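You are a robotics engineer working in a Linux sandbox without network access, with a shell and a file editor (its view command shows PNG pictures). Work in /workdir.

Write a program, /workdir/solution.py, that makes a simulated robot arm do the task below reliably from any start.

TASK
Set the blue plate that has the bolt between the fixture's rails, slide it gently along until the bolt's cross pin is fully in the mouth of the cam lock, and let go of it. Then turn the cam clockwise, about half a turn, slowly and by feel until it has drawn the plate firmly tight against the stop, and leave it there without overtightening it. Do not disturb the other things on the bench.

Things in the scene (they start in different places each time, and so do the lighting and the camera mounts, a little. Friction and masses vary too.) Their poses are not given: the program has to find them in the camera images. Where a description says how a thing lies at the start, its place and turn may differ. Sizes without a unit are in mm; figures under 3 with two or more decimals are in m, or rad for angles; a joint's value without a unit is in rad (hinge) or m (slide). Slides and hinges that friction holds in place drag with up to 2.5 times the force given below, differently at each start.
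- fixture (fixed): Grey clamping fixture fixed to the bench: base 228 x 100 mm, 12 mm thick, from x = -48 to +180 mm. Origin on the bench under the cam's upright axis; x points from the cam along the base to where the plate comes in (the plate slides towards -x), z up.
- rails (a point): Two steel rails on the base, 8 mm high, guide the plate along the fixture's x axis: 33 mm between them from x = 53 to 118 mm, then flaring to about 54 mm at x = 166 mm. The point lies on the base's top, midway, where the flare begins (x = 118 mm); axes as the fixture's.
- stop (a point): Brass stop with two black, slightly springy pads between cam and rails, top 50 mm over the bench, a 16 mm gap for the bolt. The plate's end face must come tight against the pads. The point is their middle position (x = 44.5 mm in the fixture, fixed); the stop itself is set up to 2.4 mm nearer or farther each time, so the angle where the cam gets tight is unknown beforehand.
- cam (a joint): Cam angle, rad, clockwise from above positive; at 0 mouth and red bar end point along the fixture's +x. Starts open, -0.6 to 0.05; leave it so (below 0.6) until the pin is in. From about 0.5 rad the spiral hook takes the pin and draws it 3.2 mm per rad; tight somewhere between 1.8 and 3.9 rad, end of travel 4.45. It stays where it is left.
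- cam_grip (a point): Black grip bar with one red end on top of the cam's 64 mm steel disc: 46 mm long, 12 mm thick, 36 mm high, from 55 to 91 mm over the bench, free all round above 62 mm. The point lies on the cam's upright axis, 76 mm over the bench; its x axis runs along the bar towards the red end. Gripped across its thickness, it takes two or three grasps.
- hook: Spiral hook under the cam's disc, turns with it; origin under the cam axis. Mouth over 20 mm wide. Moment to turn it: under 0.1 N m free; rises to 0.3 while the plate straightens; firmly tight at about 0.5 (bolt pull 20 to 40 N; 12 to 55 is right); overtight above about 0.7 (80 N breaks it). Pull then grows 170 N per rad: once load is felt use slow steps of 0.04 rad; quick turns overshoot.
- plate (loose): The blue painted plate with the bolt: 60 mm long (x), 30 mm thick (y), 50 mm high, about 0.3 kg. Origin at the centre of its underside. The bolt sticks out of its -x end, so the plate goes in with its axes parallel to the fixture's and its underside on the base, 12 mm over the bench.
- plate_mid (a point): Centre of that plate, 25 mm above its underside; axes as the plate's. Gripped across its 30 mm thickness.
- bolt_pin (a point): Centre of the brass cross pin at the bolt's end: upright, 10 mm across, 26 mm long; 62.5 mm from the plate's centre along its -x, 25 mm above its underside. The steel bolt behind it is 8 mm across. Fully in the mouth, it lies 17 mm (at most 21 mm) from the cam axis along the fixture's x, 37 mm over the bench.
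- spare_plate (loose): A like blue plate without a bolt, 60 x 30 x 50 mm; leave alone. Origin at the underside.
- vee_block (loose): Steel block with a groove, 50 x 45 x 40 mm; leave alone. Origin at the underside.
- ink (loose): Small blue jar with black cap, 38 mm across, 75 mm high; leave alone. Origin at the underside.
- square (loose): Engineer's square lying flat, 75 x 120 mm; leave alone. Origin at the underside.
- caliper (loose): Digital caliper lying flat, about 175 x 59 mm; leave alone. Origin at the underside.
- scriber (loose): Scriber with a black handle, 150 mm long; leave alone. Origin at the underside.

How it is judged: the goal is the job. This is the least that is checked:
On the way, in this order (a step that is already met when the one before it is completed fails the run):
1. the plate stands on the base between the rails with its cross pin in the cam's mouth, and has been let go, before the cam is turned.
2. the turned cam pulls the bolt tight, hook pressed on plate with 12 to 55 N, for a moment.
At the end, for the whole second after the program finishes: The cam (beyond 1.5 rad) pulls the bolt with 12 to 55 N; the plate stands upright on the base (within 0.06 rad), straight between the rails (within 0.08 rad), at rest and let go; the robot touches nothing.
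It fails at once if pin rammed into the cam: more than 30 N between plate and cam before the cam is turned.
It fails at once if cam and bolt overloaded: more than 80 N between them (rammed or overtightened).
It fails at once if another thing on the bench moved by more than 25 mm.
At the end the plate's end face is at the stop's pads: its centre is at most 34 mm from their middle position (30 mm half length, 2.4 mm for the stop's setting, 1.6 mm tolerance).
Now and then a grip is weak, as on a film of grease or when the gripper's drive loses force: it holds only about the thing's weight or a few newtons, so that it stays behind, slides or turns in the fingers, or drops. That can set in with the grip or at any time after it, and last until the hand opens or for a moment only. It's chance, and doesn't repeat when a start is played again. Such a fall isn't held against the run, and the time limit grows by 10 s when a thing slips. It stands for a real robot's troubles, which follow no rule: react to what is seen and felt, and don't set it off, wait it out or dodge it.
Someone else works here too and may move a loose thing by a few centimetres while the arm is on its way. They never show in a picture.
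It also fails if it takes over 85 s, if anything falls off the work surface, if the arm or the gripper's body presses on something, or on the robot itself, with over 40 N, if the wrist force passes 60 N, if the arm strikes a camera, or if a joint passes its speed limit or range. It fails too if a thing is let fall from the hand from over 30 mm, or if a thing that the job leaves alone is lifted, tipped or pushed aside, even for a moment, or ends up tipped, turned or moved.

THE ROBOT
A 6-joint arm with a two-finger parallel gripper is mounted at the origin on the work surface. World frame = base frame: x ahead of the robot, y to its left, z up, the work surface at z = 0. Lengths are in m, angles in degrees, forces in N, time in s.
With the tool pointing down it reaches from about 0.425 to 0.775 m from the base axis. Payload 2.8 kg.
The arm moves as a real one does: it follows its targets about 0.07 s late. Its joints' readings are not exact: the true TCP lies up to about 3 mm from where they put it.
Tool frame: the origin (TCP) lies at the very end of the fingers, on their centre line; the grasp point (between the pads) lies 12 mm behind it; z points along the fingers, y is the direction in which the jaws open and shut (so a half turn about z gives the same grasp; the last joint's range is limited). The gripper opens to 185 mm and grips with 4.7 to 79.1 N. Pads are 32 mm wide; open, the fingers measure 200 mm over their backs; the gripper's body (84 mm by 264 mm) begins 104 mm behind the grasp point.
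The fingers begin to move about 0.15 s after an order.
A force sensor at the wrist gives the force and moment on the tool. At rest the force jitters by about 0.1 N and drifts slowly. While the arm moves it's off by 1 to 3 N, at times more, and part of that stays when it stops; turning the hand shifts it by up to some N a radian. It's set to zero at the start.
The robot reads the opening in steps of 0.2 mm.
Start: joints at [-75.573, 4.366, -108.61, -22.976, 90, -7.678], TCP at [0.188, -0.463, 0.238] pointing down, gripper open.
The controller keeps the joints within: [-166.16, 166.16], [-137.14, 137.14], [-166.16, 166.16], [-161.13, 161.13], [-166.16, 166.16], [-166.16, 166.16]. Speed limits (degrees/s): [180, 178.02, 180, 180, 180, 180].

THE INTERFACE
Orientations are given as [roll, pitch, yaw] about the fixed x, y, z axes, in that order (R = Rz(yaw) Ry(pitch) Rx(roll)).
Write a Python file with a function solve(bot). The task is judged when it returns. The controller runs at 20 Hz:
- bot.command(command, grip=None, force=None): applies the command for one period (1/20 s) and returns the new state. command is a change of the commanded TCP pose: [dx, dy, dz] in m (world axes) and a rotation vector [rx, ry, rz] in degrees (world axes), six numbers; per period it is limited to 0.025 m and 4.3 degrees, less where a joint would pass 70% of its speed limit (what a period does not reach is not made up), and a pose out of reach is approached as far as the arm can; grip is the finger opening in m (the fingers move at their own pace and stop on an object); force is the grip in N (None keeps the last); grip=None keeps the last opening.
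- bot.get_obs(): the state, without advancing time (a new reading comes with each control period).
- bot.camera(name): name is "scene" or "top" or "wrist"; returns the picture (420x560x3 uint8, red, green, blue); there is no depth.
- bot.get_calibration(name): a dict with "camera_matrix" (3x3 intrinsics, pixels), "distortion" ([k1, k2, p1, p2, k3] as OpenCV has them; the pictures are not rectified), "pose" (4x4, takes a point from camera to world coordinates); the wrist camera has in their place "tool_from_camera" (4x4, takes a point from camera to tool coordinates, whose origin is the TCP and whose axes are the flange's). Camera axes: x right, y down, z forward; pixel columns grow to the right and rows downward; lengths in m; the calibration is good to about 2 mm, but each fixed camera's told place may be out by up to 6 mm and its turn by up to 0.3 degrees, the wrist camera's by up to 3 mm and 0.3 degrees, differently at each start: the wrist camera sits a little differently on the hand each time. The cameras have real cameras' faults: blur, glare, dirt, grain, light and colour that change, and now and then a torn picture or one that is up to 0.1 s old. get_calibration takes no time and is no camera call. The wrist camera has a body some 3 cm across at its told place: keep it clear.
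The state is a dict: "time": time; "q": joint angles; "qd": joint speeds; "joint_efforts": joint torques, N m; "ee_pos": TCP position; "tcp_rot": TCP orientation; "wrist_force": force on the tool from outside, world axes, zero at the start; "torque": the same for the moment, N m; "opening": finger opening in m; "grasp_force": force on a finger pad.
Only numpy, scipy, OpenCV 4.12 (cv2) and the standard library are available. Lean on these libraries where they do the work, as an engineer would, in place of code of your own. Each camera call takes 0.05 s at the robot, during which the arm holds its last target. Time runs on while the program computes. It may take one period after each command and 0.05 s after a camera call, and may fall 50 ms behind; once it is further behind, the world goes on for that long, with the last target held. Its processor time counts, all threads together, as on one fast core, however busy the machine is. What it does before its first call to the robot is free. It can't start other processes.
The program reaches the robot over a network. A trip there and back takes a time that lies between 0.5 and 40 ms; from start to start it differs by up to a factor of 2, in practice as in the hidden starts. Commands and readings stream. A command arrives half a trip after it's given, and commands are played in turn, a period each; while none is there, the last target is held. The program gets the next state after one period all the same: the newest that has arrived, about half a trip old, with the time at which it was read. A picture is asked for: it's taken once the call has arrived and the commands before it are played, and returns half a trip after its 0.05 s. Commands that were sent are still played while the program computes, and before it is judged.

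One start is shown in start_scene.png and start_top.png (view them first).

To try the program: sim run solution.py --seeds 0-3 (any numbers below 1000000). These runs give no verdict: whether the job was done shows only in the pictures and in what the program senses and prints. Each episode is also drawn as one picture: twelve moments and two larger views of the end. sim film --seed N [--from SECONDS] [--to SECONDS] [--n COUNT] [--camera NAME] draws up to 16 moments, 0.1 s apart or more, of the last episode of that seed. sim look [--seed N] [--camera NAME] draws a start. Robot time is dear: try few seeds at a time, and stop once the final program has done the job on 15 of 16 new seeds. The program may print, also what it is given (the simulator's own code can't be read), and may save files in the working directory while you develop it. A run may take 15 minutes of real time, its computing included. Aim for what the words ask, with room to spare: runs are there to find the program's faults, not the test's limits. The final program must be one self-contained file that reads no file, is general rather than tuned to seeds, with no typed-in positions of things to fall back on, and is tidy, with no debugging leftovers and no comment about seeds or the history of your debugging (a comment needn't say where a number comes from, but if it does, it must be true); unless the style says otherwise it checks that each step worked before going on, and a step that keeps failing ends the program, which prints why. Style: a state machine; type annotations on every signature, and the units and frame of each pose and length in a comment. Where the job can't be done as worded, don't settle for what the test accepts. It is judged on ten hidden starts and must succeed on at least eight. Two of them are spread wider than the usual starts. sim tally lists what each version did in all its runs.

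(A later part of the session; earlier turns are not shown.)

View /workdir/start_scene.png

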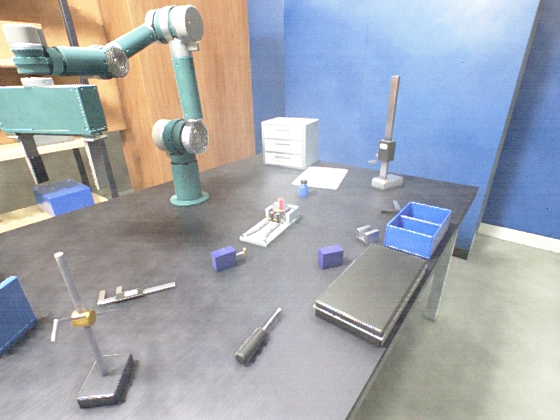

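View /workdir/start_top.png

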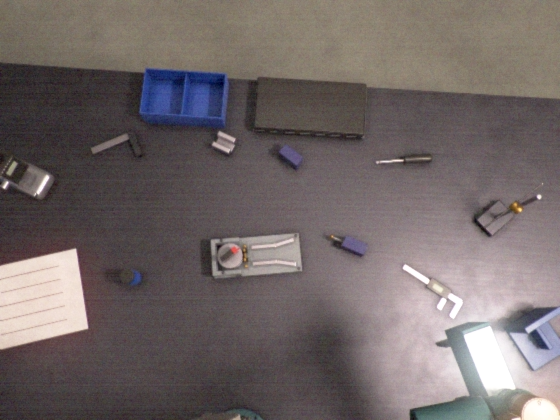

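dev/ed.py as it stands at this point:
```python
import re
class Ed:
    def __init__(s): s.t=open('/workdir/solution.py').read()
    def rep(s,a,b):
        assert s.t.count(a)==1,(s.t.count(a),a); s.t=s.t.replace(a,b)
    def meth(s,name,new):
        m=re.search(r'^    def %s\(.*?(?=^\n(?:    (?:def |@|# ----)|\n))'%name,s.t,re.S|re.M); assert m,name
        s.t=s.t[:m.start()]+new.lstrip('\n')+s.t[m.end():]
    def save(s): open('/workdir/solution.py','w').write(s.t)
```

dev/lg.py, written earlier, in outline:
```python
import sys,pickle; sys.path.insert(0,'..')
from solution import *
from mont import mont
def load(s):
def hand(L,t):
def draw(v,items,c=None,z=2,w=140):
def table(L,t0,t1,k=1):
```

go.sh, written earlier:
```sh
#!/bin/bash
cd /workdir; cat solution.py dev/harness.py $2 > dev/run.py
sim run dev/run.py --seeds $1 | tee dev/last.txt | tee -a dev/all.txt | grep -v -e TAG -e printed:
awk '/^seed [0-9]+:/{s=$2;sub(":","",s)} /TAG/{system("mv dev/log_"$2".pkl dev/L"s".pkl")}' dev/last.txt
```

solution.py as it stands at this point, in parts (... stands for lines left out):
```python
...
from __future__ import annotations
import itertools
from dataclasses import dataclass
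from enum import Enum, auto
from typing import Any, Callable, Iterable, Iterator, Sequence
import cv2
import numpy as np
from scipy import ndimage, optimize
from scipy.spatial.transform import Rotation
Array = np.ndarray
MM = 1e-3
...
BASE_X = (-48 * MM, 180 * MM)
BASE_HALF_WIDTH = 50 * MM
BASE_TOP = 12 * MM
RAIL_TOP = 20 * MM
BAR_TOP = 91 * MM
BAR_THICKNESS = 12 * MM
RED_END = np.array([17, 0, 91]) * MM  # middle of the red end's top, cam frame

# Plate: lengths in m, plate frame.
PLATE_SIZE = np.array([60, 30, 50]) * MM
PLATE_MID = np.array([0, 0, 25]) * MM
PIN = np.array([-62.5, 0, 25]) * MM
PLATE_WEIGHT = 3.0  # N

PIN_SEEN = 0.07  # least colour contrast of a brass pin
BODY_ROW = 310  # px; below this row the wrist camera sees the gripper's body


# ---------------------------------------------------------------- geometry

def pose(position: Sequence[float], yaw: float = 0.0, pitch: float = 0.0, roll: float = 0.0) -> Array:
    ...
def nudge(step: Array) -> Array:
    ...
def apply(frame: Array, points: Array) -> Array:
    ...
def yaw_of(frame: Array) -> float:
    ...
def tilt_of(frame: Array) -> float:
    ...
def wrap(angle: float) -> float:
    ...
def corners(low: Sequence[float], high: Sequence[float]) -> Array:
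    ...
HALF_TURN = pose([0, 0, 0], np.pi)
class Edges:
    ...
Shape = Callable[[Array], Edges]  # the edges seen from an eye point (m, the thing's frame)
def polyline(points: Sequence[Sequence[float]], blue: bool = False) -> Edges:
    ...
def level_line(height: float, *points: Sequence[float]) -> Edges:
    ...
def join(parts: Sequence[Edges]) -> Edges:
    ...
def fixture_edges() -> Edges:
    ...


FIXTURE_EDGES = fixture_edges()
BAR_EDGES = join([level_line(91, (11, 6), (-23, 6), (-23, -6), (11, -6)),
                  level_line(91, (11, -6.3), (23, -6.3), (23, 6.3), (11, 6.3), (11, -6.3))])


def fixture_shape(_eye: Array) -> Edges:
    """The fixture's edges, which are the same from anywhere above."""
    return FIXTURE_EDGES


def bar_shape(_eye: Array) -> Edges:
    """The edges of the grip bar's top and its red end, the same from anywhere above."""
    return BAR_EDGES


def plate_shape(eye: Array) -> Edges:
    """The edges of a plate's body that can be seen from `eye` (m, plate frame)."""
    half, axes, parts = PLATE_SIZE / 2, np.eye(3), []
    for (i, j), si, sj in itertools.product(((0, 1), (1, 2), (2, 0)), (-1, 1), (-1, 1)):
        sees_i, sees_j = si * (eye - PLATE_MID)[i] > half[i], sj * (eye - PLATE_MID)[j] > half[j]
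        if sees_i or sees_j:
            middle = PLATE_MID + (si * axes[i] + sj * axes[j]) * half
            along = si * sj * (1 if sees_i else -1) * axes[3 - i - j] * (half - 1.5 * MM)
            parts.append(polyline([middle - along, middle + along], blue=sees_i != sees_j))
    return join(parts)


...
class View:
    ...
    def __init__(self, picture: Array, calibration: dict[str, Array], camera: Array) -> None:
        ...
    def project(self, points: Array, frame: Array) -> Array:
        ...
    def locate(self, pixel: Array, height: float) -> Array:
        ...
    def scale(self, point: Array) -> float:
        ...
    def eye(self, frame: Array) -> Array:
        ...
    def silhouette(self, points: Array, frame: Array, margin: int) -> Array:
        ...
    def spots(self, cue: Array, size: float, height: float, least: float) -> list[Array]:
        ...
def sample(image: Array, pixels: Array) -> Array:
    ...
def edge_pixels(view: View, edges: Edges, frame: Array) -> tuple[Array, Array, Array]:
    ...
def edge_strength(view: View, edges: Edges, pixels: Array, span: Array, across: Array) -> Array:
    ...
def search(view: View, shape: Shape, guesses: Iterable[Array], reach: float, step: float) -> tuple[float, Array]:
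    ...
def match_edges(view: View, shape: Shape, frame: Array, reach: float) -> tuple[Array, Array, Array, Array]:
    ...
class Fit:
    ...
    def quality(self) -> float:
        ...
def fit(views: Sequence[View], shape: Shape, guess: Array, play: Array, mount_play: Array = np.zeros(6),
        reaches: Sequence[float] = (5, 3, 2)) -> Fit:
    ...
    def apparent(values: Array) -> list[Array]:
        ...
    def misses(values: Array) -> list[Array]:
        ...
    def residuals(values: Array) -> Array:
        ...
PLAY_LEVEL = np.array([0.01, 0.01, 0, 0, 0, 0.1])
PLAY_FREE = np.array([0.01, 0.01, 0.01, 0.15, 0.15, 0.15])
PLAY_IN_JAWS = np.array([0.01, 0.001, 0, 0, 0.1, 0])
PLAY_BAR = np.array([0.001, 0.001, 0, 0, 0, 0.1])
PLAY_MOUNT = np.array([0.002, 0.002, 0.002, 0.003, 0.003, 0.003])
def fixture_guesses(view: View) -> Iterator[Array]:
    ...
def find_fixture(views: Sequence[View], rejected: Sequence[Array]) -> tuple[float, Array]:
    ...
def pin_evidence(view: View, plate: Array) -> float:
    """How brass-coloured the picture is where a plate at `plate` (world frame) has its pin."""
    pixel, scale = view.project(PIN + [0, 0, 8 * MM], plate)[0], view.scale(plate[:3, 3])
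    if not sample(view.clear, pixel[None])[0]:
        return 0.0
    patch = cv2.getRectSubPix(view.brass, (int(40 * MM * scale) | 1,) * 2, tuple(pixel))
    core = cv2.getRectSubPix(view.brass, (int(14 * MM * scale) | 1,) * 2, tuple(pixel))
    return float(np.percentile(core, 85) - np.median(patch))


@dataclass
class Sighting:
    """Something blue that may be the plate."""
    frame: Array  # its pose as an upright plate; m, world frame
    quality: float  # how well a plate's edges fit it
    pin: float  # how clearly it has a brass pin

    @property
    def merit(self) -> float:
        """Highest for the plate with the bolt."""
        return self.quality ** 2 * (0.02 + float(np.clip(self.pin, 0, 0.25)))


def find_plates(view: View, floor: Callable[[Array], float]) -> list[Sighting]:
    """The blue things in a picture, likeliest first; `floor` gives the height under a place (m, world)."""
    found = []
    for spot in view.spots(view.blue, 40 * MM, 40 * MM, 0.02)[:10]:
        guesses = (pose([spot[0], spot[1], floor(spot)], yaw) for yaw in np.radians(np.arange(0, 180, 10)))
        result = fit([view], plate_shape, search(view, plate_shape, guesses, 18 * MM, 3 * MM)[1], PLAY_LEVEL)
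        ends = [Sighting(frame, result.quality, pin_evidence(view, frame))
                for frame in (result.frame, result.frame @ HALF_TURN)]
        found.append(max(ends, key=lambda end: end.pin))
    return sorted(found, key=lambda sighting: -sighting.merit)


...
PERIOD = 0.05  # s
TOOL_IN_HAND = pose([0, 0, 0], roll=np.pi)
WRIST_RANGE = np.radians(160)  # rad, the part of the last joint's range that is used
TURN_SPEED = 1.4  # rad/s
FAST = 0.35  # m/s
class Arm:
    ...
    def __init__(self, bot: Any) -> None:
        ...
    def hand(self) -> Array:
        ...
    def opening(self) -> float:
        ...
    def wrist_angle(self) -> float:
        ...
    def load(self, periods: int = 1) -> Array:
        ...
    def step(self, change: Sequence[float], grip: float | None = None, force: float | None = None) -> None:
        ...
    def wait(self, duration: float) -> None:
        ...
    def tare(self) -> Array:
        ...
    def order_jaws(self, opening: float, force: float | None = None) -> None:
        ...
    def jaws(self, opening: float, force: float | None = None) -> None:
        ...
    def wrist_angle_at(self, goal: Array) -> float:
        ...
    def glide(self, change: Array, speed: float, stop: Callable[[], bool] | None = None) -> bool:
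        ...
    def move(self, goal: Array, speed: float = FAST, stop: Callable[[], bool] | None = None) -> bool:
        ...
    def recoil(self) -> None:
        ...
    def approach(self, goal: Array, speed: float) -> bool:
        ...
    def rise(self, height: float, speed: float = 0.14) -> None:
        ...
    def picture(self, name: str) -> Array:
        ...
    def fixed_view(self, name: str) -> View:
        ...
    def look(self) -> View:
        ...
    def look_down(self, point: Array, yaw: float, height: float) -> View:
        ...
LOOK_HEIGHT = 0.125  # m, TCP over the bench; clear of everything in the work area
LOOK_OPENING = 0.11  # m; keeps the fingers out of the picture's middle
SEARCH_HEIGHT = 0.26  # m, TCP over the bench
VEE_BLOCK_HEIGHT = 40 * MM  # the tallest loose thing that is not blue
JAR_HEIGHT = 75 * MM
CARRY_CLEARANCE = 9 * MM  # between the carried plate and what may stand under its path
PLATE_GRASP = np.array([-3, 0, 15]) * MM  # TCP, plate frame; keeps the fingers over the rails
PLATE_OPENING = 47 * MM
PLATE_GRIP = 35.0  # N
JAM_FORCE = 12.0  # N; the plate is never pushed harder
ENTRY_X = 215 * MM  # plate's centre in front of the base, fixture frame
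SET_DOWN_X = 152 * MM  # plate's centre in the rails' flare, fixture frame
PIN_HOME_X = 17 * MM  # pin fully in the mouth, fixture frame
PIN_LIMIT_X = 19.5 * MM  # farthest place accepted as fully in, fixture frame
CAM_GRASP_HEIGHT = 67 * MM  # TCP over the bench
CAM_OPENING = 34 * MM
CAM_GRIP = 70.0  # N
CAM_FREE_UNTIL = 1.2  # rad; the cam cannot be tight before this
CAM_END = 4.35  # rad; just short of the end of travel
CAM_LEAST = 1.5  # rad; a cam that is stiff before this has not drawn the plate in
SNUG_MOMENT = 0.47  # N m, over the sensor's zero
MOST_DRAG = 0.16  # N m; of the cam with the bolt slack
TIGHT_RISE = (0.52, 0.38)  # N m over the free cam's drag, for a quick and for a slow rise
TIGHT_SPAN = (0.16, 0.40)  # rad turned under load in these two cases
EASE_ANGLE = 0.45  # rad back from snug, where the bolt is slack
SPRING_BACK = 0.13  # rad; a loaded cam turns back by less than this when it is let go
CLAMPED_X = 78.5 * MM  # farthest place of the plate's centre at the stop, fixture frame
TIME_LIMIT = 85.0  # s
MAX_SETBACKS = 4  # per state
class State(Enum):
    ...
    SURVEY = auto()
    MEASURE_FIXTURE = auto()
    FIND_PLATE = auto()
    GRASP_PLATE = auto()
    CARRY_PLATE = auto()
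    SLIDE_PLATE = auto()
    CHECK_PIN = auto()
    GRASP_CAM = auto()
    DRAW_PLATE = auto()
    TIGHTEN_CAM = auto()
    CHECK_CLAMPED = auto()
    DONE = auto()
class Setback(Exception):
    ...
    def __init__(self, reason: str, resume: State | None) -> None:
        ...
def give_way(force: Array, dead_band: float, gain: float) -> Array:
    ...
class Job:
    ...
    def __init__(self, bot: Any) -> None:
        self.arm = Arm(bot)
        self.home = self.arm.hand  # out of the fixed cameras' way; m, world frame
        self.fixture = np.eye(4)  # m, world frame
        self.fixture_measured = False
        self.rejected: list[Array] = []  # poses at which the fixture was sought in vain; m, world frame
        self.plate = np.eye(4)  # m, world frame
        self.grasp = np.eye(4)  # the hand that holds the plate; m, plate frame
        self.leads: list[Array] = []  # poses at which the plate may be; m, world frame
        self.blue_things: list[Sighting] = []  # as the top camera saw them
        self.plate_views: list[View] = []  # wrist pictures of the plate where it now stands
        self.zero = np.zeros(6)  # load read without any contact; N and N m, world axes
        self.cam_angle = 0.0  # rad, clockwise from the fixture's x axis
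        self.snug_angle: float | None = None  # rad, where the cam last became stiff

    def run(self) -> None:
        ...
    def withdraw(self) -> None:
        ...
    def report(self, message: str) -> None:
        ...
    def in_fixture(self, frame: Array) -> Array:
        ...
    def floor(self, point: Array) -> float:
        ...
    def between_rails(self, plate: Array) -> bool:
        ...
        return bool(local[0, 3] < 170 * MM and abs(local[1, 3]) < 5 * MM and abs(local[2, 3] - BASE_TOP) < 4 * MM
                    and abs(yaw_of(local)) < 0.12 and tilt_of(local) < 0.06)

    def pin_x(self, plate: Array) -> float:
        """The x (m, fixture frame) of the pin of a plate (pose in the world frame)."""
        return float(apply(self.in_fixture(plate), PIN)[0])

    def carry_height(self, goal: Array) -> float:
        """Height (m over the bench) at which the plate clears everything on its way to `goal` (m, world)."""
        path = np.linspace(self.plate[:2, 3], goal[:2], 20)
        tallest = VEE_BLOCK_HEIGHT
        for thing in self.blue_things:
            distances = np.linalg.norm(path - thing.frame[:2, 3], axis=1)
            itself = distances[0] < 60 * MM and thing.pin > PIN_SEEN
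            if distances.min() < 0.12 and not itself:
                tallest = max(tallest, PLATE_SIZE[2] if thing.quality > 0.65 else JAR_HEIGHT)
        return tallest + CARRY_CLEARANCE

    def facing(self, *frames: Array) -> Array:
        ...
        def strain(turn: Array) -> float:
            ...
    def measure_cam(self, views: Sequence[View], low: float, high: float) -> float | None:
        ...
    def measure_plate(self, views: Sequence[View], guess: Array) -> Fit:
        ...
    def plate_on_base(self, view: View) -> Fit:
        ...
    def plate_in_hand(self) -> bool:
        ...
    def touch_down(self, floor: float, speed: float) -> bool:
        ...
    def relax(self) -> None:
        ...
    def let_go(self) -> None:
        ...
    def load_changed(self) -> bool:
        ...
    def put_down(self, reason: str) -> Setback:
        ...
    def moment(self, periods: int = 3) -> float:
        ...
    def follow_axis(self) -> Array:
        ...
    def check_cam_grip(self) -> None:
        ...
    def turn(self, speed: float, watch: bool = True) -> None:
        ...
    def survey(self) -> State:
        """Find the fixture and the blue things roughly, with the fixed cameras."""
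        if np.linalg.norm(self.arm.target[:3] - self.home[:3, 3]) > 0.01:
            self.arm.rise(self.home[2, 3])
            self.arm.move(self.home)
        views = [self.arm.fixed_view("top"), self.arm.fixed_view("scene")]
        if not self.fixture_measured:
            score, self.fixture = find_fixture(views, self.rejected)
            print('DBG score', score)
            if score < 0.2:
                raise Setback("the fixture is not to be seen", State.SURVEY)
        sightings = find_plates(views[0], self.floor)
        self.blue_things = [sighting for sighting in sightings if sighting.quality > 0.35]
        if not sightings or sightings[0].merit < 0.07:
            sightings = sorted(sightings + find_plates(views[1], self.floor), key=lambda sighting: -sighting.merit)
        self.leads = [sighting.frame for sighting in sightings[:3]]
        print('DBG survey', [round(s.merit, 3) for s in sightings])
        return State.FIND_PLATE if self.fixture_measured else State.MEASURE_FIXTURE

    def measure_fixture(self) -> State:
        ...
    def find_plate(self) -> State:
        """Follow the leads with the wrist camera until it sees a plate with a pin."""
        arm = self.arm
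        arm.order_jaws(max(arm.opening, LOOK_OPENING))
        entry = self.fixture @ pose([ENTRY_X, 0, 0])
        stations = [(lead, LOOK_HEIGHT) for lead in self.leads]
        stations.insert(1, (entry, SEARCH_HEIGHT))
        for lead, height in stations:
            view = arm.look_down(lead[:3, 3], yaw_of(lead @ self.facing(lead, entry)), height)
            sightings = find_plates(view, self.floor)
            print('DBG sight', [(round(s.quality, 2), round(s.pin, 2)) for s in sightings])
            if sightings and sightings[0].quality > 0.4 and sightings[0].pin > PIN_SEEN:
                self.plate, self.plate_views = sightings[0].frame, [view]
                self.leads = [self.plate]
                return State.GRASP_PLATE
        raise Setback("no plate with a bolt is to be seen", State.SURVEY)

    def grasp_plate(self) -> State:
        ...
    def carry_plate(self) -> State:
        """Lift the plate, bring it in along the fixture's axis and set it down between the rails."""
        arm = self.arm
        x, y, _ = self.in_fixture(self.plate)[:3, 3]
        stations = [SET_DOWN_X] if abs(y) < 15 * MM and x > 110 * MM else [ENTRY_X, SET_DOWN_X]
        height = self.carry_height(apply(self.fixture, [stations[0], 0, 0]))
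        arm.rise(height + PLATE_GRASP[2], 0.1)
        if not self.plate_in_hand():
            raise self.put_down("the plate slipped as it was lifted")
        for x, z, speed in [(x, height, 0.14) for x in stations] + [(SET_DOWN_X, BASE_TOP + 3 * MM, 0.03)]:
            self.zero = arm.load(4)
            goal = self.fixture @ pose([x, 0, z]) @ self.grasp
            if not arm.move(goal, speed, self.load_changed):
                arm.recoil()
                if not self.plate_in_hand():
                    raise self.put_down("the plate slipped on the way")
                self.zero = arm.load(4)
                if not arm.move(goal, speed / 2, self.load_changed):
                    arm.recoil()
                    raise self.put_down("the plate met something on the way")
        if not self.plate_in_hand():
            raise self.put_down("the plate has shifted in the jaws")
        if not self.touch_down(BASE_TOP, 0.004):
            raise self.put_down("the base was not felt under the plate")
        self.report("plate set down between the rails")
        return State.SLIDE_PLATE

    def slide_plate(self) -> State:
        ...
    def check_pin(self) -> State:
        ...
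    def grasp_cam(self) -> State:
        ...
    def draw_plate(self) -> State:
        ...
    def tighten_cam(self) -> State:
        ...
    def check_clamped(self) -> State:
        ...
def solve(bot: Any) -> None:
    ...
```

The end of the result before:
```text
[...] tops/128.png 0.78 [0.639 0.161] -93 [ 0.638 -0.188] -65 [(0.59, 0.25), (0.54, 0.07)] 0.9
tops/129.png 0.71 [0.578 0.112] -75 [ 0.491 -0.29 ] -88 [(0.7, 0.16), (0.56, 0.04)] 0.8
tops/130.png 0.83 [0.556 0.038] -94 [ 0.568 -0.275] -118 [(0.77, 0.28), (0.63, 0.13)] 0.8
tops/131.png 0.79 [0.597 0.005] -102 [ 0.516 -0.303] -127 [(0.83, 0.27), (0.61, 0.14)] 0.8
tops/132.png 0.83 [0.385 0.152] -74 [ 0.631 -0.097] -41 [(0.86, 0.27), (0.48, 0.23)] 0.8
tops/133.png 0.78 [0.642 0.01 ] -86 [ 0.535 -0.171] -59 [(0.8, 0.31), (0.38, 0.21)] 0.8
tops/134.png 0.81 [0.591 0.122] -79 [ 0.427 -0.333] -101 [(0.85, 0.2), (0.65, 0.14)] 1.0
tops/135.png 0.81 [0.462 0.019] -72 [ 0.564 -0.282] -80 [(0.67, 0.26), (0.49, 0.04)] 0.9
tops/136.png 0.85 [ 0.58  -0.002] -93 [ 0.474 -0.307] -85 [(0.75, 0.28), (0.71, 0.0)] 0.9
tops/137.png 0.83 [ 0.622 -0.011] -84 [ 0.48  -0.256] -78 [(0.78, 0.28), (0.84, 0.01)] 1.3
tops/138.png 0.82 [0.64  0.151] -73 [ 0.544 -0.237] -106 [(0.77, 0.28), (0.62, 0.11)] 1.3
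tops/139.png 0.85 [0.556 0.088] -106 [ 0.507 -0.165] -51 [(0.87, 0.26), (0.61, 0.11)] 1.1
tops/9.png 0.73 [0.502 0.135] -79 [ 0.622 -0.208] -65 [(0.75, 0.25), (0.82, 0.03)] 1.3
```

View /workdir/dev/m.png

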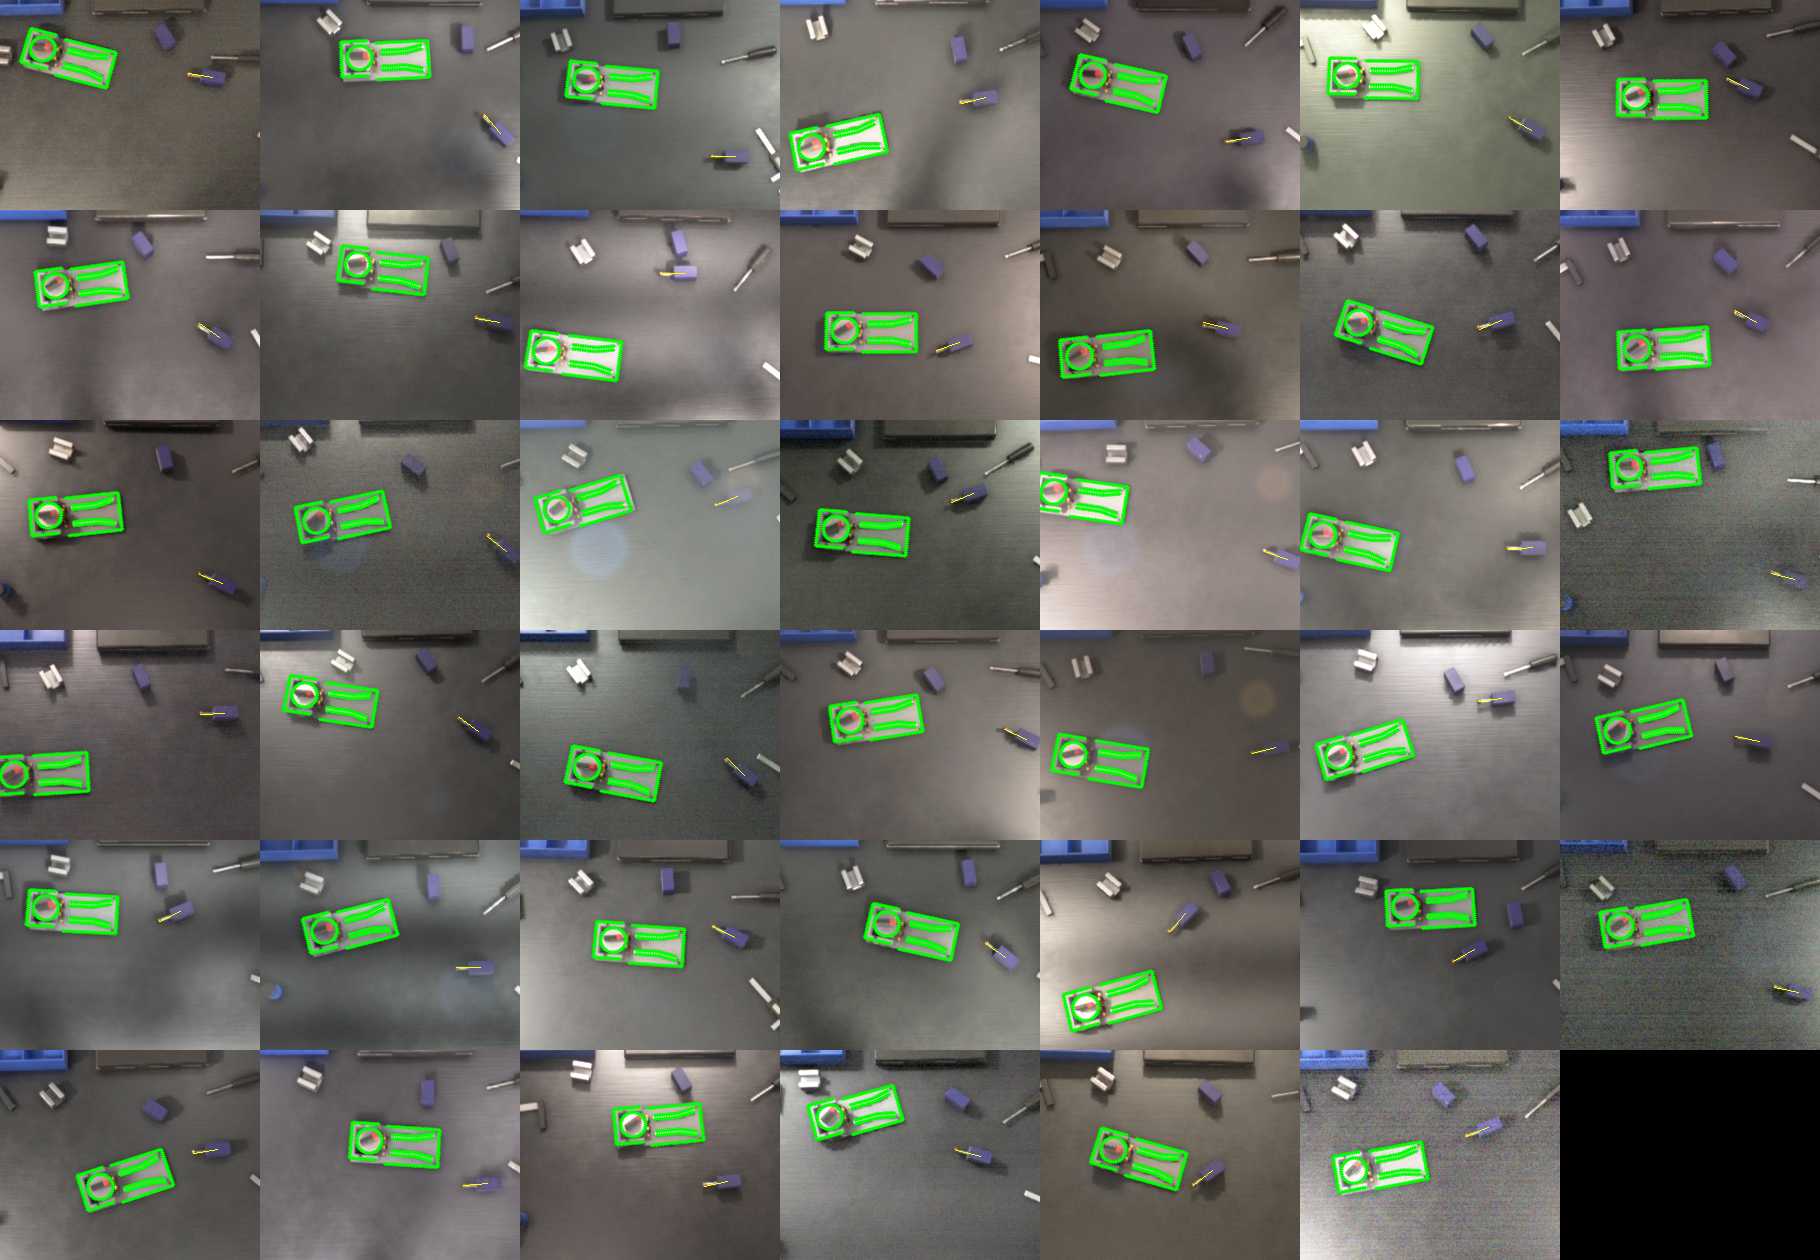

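```bash
cd /workdir/dev; python3 - <<'E'
from ed import *
e=Ed()
e.rep('''

def fixture_shape(''','''BOLT_EDGES = join([level_line(25, (-37, y), (-56, y)) for y in (-4, 4)])


def fixture_shape(''')
e.rep('''def plate_shape(''','''def bolt_shape(_eye: Array) -> Edges:
    """The sides of the bolt's shank, the same from anywhere above."""
    return BOLT_EDGES


def plate_shape(''')
e.rep('''    pin: float  # how clearly it has a brass pin
''','''    pin: float  # how clearly it has a brass pin
    shank: float  # how clearly a bolt joins that pin to it
''')
e.rep("(0.02 + float(np.clip(self.pin, 0, 0.25)))","(0.02 + float(np.clip(self.pin, 0, 0.25))) * (0.3 + self.shank)")
e.rep("Sighting(frame, result.quality, pin_evidence(view, frame))","Sighting(frame, result.quality, pin_evidence(view, frame), search(view, bolt_shape, [frame], 2 * MM, MM)[0])")
e.rep("PIN_SEEN = 0.07","PIN_SEEN = 0.08")
e.rep("self.leads = [sighting.frame for sighting in sightings[:3]]","self.leads = [sighting.frame for sighting in sightings[:3] if sighting.merit > 0.4 * sightings[0].merit]")
e.rep('''        stations = [(lead, LOOK_HEIGHT) for lead in self.leads]
        stations.insert(1, (entry, SEARCH_HEIGHT))
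''','''        stations = [(lead, LOOK_HEIGHT) for lead in self.leads[:1]]
        stations += [(lead, SEARCH_HEIGHT) for lead in [entry, *self.leads[1:]]]
''')
e.rep('''        stations = [SET_DOWN_X] if abs(y) < 15 * MM and x > 110 * MM else [ENTRY_X, SET_DOWN_X]
        height = self.carry_height(apply(self.fixture, [stations[0], 0, 0]))
''','''        lined_up = abs(y) < 15 * MM and x > 110 * MM
        entry_taken = self.tallest_near(apply(self.fixture, [[ENTRY_X, 0, 0]]), 0.07) > VEE_BLOCK_HEIGHT
        stations = [SET_DOWN_X] if lined_up or entry_taken else [ENTRY_X, SET_DOWN_X]
        path = np.linspace(self.plate[:3, 3], apply(self.fixture, [stations[0], 0, 0]), 20)  # m, world frame
        height = self.tallest_near(path, 0.12) + CARRY_CLEARANCE  # m, the plate's underside over the bench
''')
e.meth('carry_height','''
    def tallest_near(self, path: Array, radius: float) -> float:
        """Height (m) of the tallest other loose thing that may be within `radius` m of a path (m, world)."""
        tallest = VEE_BLOCK_HEIGHT
        for thing in self.blue_things:
            if np.linalg.norm(path[:, :2] - thing.frame[:2, 3], axis=1).min() < radius:
                tallest = max(tallest, PLATE_SIZE[2] if thing.quality > 0.6 else JAR_HEIGHT)
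        return tallest
''')
e.rep('''        self.blue_things = [sighting for sighting in sightings if sighting.quality > 0.35]
        if not sightings or sightings[0].merit < 0.07:
''','''        sure = bool(sightings) and sightings[0].merit > 0.07 and sightings[0].pin > 1.5 * PIN_SEEN
        self.blue_things = [sighting for sighting in sightings[int(sure):] if sighting.quality > 0.3]
        if not sure:
''')
e.rep("# as the top camera saw them","# what the top camera saw besides the plate")
e.rep("40 * MM, 40 * MM, 0.02)[:10]","40 * MM, 40 * MM, 0.02)[:12]")
e.rep("        arm.rise(height + PLATE_GRASP[2], 0.1)","        print('DBG height', height, stations)\n        arm.rise(height + PLATE_GRASP[2], 0.1)")
e.save()
E
mk(){ cat > hk$1.py <<E

_H={'on':None,'done':False,'grip':None,'force':None}
def HOOK(L,grip,force):
    if grip is not None: _H['grip']=grip
    if force is not None: _H['force']=force
    if _H['done'] or not L['obs']: return grip,force
    j=L['job']; st=L['states'][-1][1]; o=L['obs'][-1][3]; t=o['time']-L['states'][-1][0]; x,y,z=apply(np.linalg.inv(j.fixture),o['ee_pos'])*1e3
    if _H['on'] is None and ($2): _H['on']=o['time']; print('HOOK on',o['time'],x,y,z)
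    if _H['on'] is None: return grip,force
    if _H['grip']>0 or o['time']>_H['on']+$4: _H['done']=True; return _H['grip'],_H['force']
    return $3
E
}
mk A "st=='CARRY_PLATE' and t>1.9" "0.0315,None" 99
mk B "st=='CARRY_PLATE' and x<205" "0.0315,None" 0.6
mk C "st=='TIGHTEN_CAM' and t>4.6" "0.0,4.7" 99
mk D "st=='SLIDE_PLATE' and x<115" "0.0315,None" 99
F="grep -v -e drawn -e survey -e score -e fixture"
./go.sh 9 dev/hkA.py | $F; ./go.sh 116 dev/hkB.py | $F; ./go.sh 120 dev/hkC.py | $F; ./go.sh 132 dev/hkD.py | $F
```

```text
seed 9: stopped at 28.37 s: the force at the wrist passed 60 N (28.37 s, 1.88 s of it while the program computed)
  peaks (forces smoothed over 0.04 s; joint_speed as a share of its limit): {'wrist_N': 60.07, 'joint_speed': 0.47}; upsets: ['plate was moved 22 mm at 9.8 s']
    DBG sight [(0.71, 0.2), (0.83, 0.0), (0.3, 0.01)]
    DBG plate [0.6676 0.6951] [ 0.6034 -0.2238  0.    ] -1.252107038111246 0.0
     14.9 s  plate gripped
    DBG height 0.049 [0.215, 0.152]
    DBG inhand 0.7462169528007507 [-1.0841 -0.0321 -0.0002] 0.003776872302697652 -3.344242163539472e-17 34.981271624565125
    HOOK on 16.8083 294.45609925599734 14.842824227143447 62.831409346036814
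    DBG inhand 0.006639616563916206 [-0.1855  0.4975 -0.    ] 0.0010735043586364728 -2.7326798100932247e-17 0.0
     22.0 s  CARRY_PLATE: the plate slipped on the way
    DBG sight [(0.89, 0.01), (0.45, 0.01), (0.35, 0.01)]
    DBG sight [(0.65, 0.28), (0.84, 0.0), (0.27, 0.07), (0.2, 0.01), (0.17, 0.0)]
    DBG plate [0.6292 0.5401] [ 0.5303 -0.1225  0.    ] -1.350427705378054 0.0
1 run
seed 116: ran (68.9 s, 4.69 s of it while the program computed)
  peaks (forces smoothed over 0.04 s; joint_speed as a share of its limit): {'wrist_N': 24.5, 'joint_speed': 0.47}
    DBG sight [(0.4, 0.01), (0.19, 0.0)]
    DBG sight [(0.72, 0.07), (0.55, 0.01), (0.46, 0.02), (0.4, 0.01)]
    DBG sight [(1.0, 0.26), (0.5, 0.1), (0.32, 0.08), (0.93, 0.0), (0.25, 0.02), (0.35, 0.0)]
    DBG plate [0.8462 0.8883] [ 0.5981 -0.2831  0.    ] -1.3033856312989913 0.0
     22.5 s  plate gripped
    DBG height 0.08399999999999999 [0.215, 0.152]
    DBG inhand 0.7554924488067627 [ 1.0781  0.1221 -0.0199] 0.03986980454539675 3.5776498337882954e-17 34.99997019767761
    HOOK on 26.425 201.65195502260153 0.5851676913818382 98.82058899506025
    DBG inhand 0.4623919427394867 [ 0.7456  0.5675 -0.0007] 0.007230798432802324 1.684202083052725e-17 0.0
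    DBG inhand 0.35348665714263916 [-1.7406  0.6013 -0.0049] 0.01973196818159715 -8.245696500824879e-17 8.322933074086905
     31.0 s  CARRY_PLATE: the plate slipped on the way
    DBG sight [(0.96, 0.32), (0.47, 0.05), (0.4, 0.07), (0.29, 0.01)]
    DBG plate [0.9615 0.8042] [0.6226 0.0091 0.012 ] -1.2427118997038353 0.0
     36.6 s  plate gripped
    DBG slide -0.000686598934730373 4.697246598055573 0.10309159041216641 1.1464713725075677
    DBG onbase 1.0 [0.0787 0.0003 0.012 ] -0.004913040320200604
    DBG cam -0.4021599638547592
     44.4 s  plate let go with its pin 16.2 mm from the cam's axis
     50.7 s  cam gripped
     58.0 s  snug at 2.81 rad
     64.3 s  tight at 3.01 rad with 0.57 N m
    DBG drag 0.110 span 0.274
    DBG onbase 1.0 [ 0.0738 -0.0012  0.012 ] 0.006907038080358079
     67.3 s  plate clamped, cam left at 2.91 rad
     67.3 s  done
1 run
seed 120: ran (61.48 s, 2.07 s of it while the program computed)
  peaks (forces smoothed over 0.04 s; joint_speed as a share of its limit): {'wrist_N': 20.99, 'joint_speed': 0.46}
    DBG sight [(0.69, 0.29)]
    DBG plate [0.6894 0.8258] [ 0.4008 -0.3219  0.    ] -1.9421923334300129 1.4901161193847656e-08
     15.9 s  plate gripped
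    DBG height 0.059000000000000004 [0.152]
    DBG inhand 0.8792412281036377 [-0.8586  0.6131 -0.0172] 0.03713090370732905 5.6863488960796e-17 34.91372108459473
    DBG inhand 0.713420033454895 [-0.2702 -0.0525 -0.0006] 0.007170048938862763 -1.9839681369387144e-17 34.91342782974243
     23.9 s  plate set down between the rails
    DBG slide -0.00131929876727363 3.5230522920039236 -0.7877739245655945 0.21894057194639457
    DBG onbase 0.9230769276618958 [0.0784 0.0006 0.012 ] 0.02932249383712029
    DBG cam 0.031717498976028546
     31.5 s  plate let go with its pin 15.9 mm from the cam's axis
     37.5 s  cam gripped
     43.5 s  snug at 2.60 rad
    HOOK on 48.1083 -1.3133432397716347 -0.9280555200756879 67.03916367741232
     49.3 s  TIGHTEN_CAM: the grip on the bar is weak
     51.0 s  cam gripped
     56.9 s  tight at 2.78 rad with 0.55 N m
    DBG drag 0.084 span 0.265
    DBG onbase 0.8846153616905212 [ 0.0735 -0.0011  0.012 ] 0.019064256698285893
     59.9 s  plate clamped, cam left at 2.69 rad
     59.9 s  done
1 run
seed 132: ran (78.81 s, 2.12 s of it while the program computed)
  peaks (forces smoothed over 0.04 s; joint_speed as a share of its limit): {'wrist_N': 29.07, 'joint_speed': 0.48}
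    DBG sight [(1.0, 0.42), (0.28, 0.01)]
    DBG plate [0.9231 0.7659] [ 0.6432 -0.0882  0.    ] -0.8105898121252529 0.0
     15.1 s  plate gripped
    DBG height 0.049 [0.215, 0.152]
    DBG inhand 0.6903109550476074 [ 1.2056 -0.6495 -0.0813] 0.08067872973474435 1.2954894795408704e-16 34.99867022037506
     21.0 s  CARRY_PLATE: the plate slipped as it was lifted
    DBG sight [(1.0, 0.44), (0.28, 0.0)]
    DBG plate [0.5385 0.8871] [ 0.6439 -0.0897  0.    ] -0.7756387928271622 0.0
     26.5 s  plate gripped
    DBG height 0.049 [0.215, 0.152]
    DBG inhand 0.8787871599197388 [ 0.9416 -0.7238 -0.    ] 0.0015857302780407456 -2.516975256236448e-17 34.86645519733429
    DBG inhand 0.753410816192627 [ 0.9327 -0.6361 -0.    ] 0.0017585194592664997 2.9855305640692096e-17 34.866710901260376
     33.4 s  plate set down between the rails
    HOOK on 34.6833 113.77788237594125 -0.3811344006093287 27.460177591969572
    DBG slide -0.003124498372787353 -0.4107275744479115 0.08165244577278025 3.204938476626508
    DBG onbase 0.6800245046615601 [ 0.1133 -0.0003  0.012 ] 0.005983408992296313
     41.1 s  CHECK_PIN: the pin is still 50.8 mm from the cam's axis
    DBG sight [(1.0, 0.5), (0.45, 0.02), (0.28, 0.01)]
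    DBG plate [0.8077 0.8708] [0.4384 0.0631 0.012 ] -1.3749850882025039 0.0
     46.9 s  plate gripped
    DBG slide -8.467458811438344e-05 5.793170041916197 0.05629178414805589 3.2056615236075254
    DBG onbase 0.9230769276618958 [0.0789 0.     0.012 ] 0.00631866225115068
    DBG cam 0.04475680391659692
     52.9 s  plate let go with its pin 16.4 mm from the cam's axis
     58.9 s  cam gripped
     67.7 s  snug at 2.93 rad
     74.2 s  tight at 3.20 rad with 0.54 N m
    DBG drag 0.078 span 0.259
    DBG onbase 0.9230769276618958 [ 0.0726 -0.0018  0.012 ] 0.032426957859800695
     77.2 s  plate clamped, cam left at 3.10 rad
     77.2 s  done
1 run
```

```bash
cd /workdir; sim film --seed 9 --from 16.8 --to 28.3 --n 12 --camera wrist | tee /tmp/o; cp $(grep -o '/workdir/pics/[^ ]*png' /tmp/o | tail -1) dev/z.png; cd dev; python3 -c "
from lg import *
L=load(116); V=[v for v in L['V'] if v.n=='FIND_PLATE']; O=[draw(v,[(plate_shape,x.frame) for x in find_plates(v,lambda p:0.)],z=1) for v in V[:3]]
O.append(draw(L['V'][0],[(plate_shape,x.frame) for x in find_plates(L['V'][0],lambda p:0.)],z=1))
for v in L['V'][:2]: print([(x.frame[:2,3],round(x.quality,2),round(x.pin,2),round(x.shank,2)) for x in find_plates(v,lambda p:0.)][:5])
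L=load(132); O+=[v.picture for v in L['V'] if v.n=='CARRY_PLATE'][:2]
mont(O,3,'m.png'); table(L,15,17,2)"
```

View /workdir/dev/z.png

View /workdir/dev/m.png

```text
picture: /workdir/pics/part_0_9.png
[(array([ 0.594, -0.276]), 0.5, 0.14, 0.62), (array([ 0.115, -0.643]), 0.41, 0.02, 0.66), (array([ 0.656, -0.183]), 0.71, 0.01, 0.03), (array([0.519, 0.046]), 0.37, 0.02, 0.07), (array([ 0.261, -0.697]), 0.29, 0.03, 0.14)]
[(array([0.816, 0.165]), 0.63, 0.15, 0.87), (array([ 0.186, -0.653]), 0.59, 0.14, 0.19), (array([ 0.599, -0.283]), 0.73, 0.01, 0.97), (array([ 0.494, -0.615]), 0.36, 0.34, 0.34), (array([0.314, 0.343]), 0.85, -0.05, 0.3)]
15.04 cmd  301.2 165.1  15.0 |  301.4 164.9  15.0 -0.810 |  -0.0  -0.8   1.1 | -0.23 -0.10 -0.007 | 29.9 35
15.14 cmd  301.2 165.1  15.0 |  301.4 164.9  15.0 -0.810 |   0.2  -0.1   0.6 |  0.02 -0.03 -0.018 | 29.9 26
15.24 cmd  301.2 165.1  17.0 |  301.4 164.9  15.0 -0.810 |   0.3   0.6   0.1 |  0.18 -0.04 -0.036 | 29.9 10
15.34 cmd  301.2 165.1  24.8 |  301.4 164.9  17.1 -0.810 |  -0.5   1.5  -1.7 |  0.38  0.20 -0.003 | 29.9 10
15.44 cmd  301.2 165.1  34.6 |  300.6 163.4  24.0 -0.810 |  -0.7   0.9  -1.7 |  0.32  0.20  0.004 | 29.9 10
15.54 cmd  301.2 165.1  44.4 |  300.5 163.1  34.6 -0.810 |  -0.6  -0.3  -2.9 | -0.01  0.09 -0.007 | 29.9 35
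15.64 cmd  301.2 165.1  54.2 |  301.1 164.2  45.9 -0.810 |   0.8   0.2  -2.5 |  0.03 -0.02 -0.004 | 29.9 35
15.74 cmd  301.2 165.1  62.0 |  301.4 164.8  56.3 -0.810 |   0.3  -0.3  -2.8 | -0.01 -0.02 -0.006 | 29.9 35
15.84 cmd  301.2 165.1  64.0 |  301.8 165.6  64.4 -0.810 |  -0.3   0.0  -1.9 |  0.02 -0.01  0.000 | 29.9 35
15.94 cmd  301.2 165.1  64.0 |  301.8 165.8  66.3 -0.810 |   0.1   0.5  -2.9 |  0.05 -0.02  0.009 | 29.9 35
16.04 cmd  301.2 165.1  64.0 |  301.7 165.6  66.1 -0.810 |  -0.2   0.2  -3.0 |  0.00  0.01  0.001 | 29.9 35
16.14 cmd  301.2 165.1  64.0 |  301.7 165.6  66.1 -0.810 |  -0.0   0.2  -3.2 |  0.01 -0.00 -0.001 | 29.9 35
16.46 cmd  301.2 165.1  64.0 |  301.7 165.6  66.1 -0.810 |  -0.0   0.3  -2.9 |  0.02  0.00  0.011 | 29.9 35
16.56 cmd  301.2 165.1  64.0 |  301.7 165.4  65.5 -0.810 |   0.0  -0.1  -3.2 |  0.01  0.00  0.003 | 29.9 35
16.66 cmd  301.2 165.1  64.0 |  301.6 165.3  65.1 -0.810 |   0.0   0.0  -3.2 |  0.01  0.01 -0.003 | 29.9 35
16.76 cmd  301.2 165.1  64.0 |  301.6 165.2  64.9 -0.810 |  -0.2  -0.2  -3.2 |  0.00  0.00 -0.008 | 29.9 35
16.86 cmd  301.2 165.1  62.5 |  301.5 165.2  64.7 -0.810 |  -0.0   0.0  -2.8 |  0.04 -0.01  0.004 | 29.9 35
16.96 cmd  301.2 165.1  61.0 |  301.3 164.8  63.0 -0.810 |   0.0  -0.2  -3.5 | -0.04  0.03  0.001 | 29.9 35
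```

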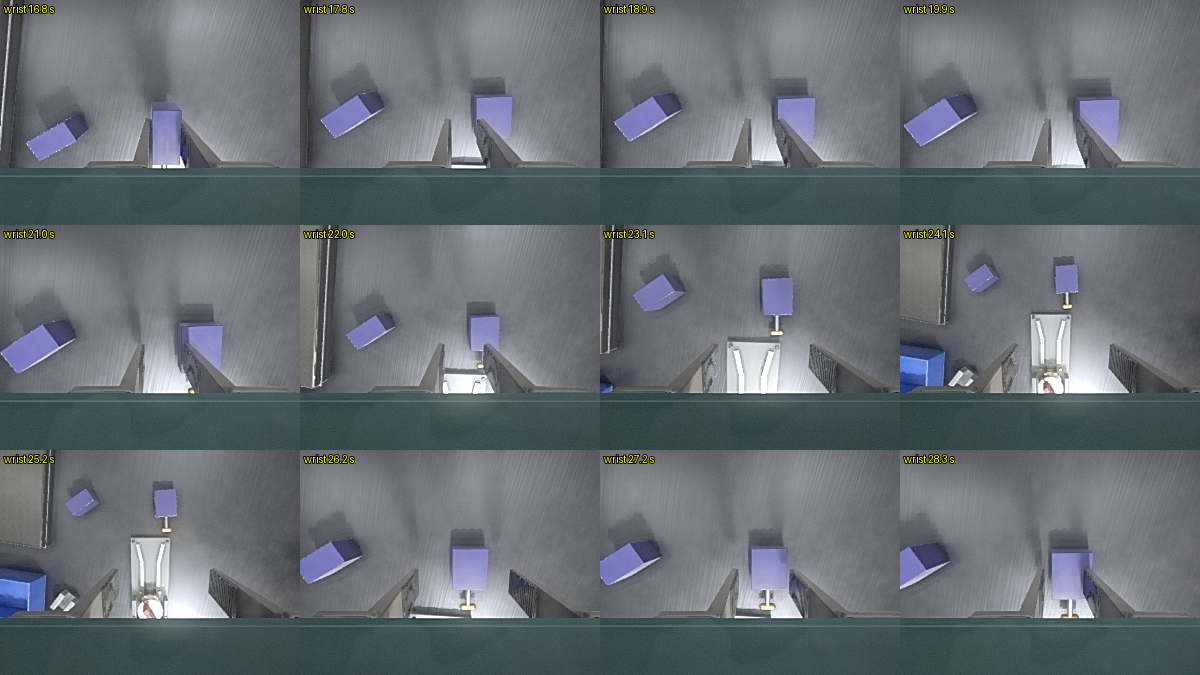

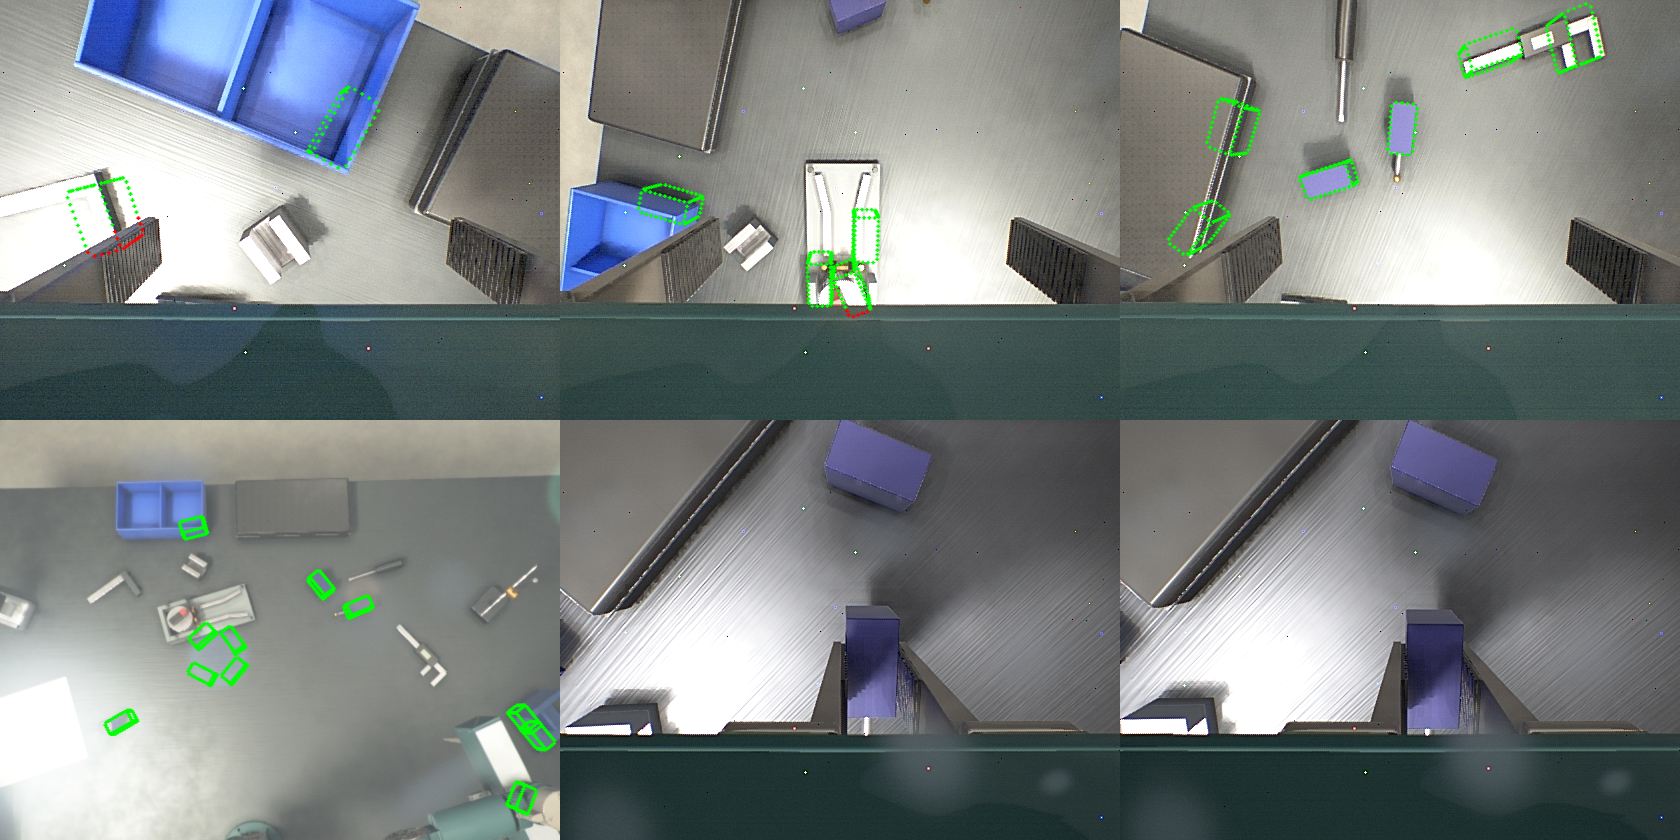

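```bash
cd /workdir; sim film --seed 9 --from 16.9 --to 17.6 --n 8 --camera wrist | tee /tmp/o; cp $(grep -o '/workdir/pics/[^ ]*png' /tmp/o | tail -1) dev/z.png
```

View /workdir/dev/z.png

```text
picture: /workdir/pics/part_1_9.png
```

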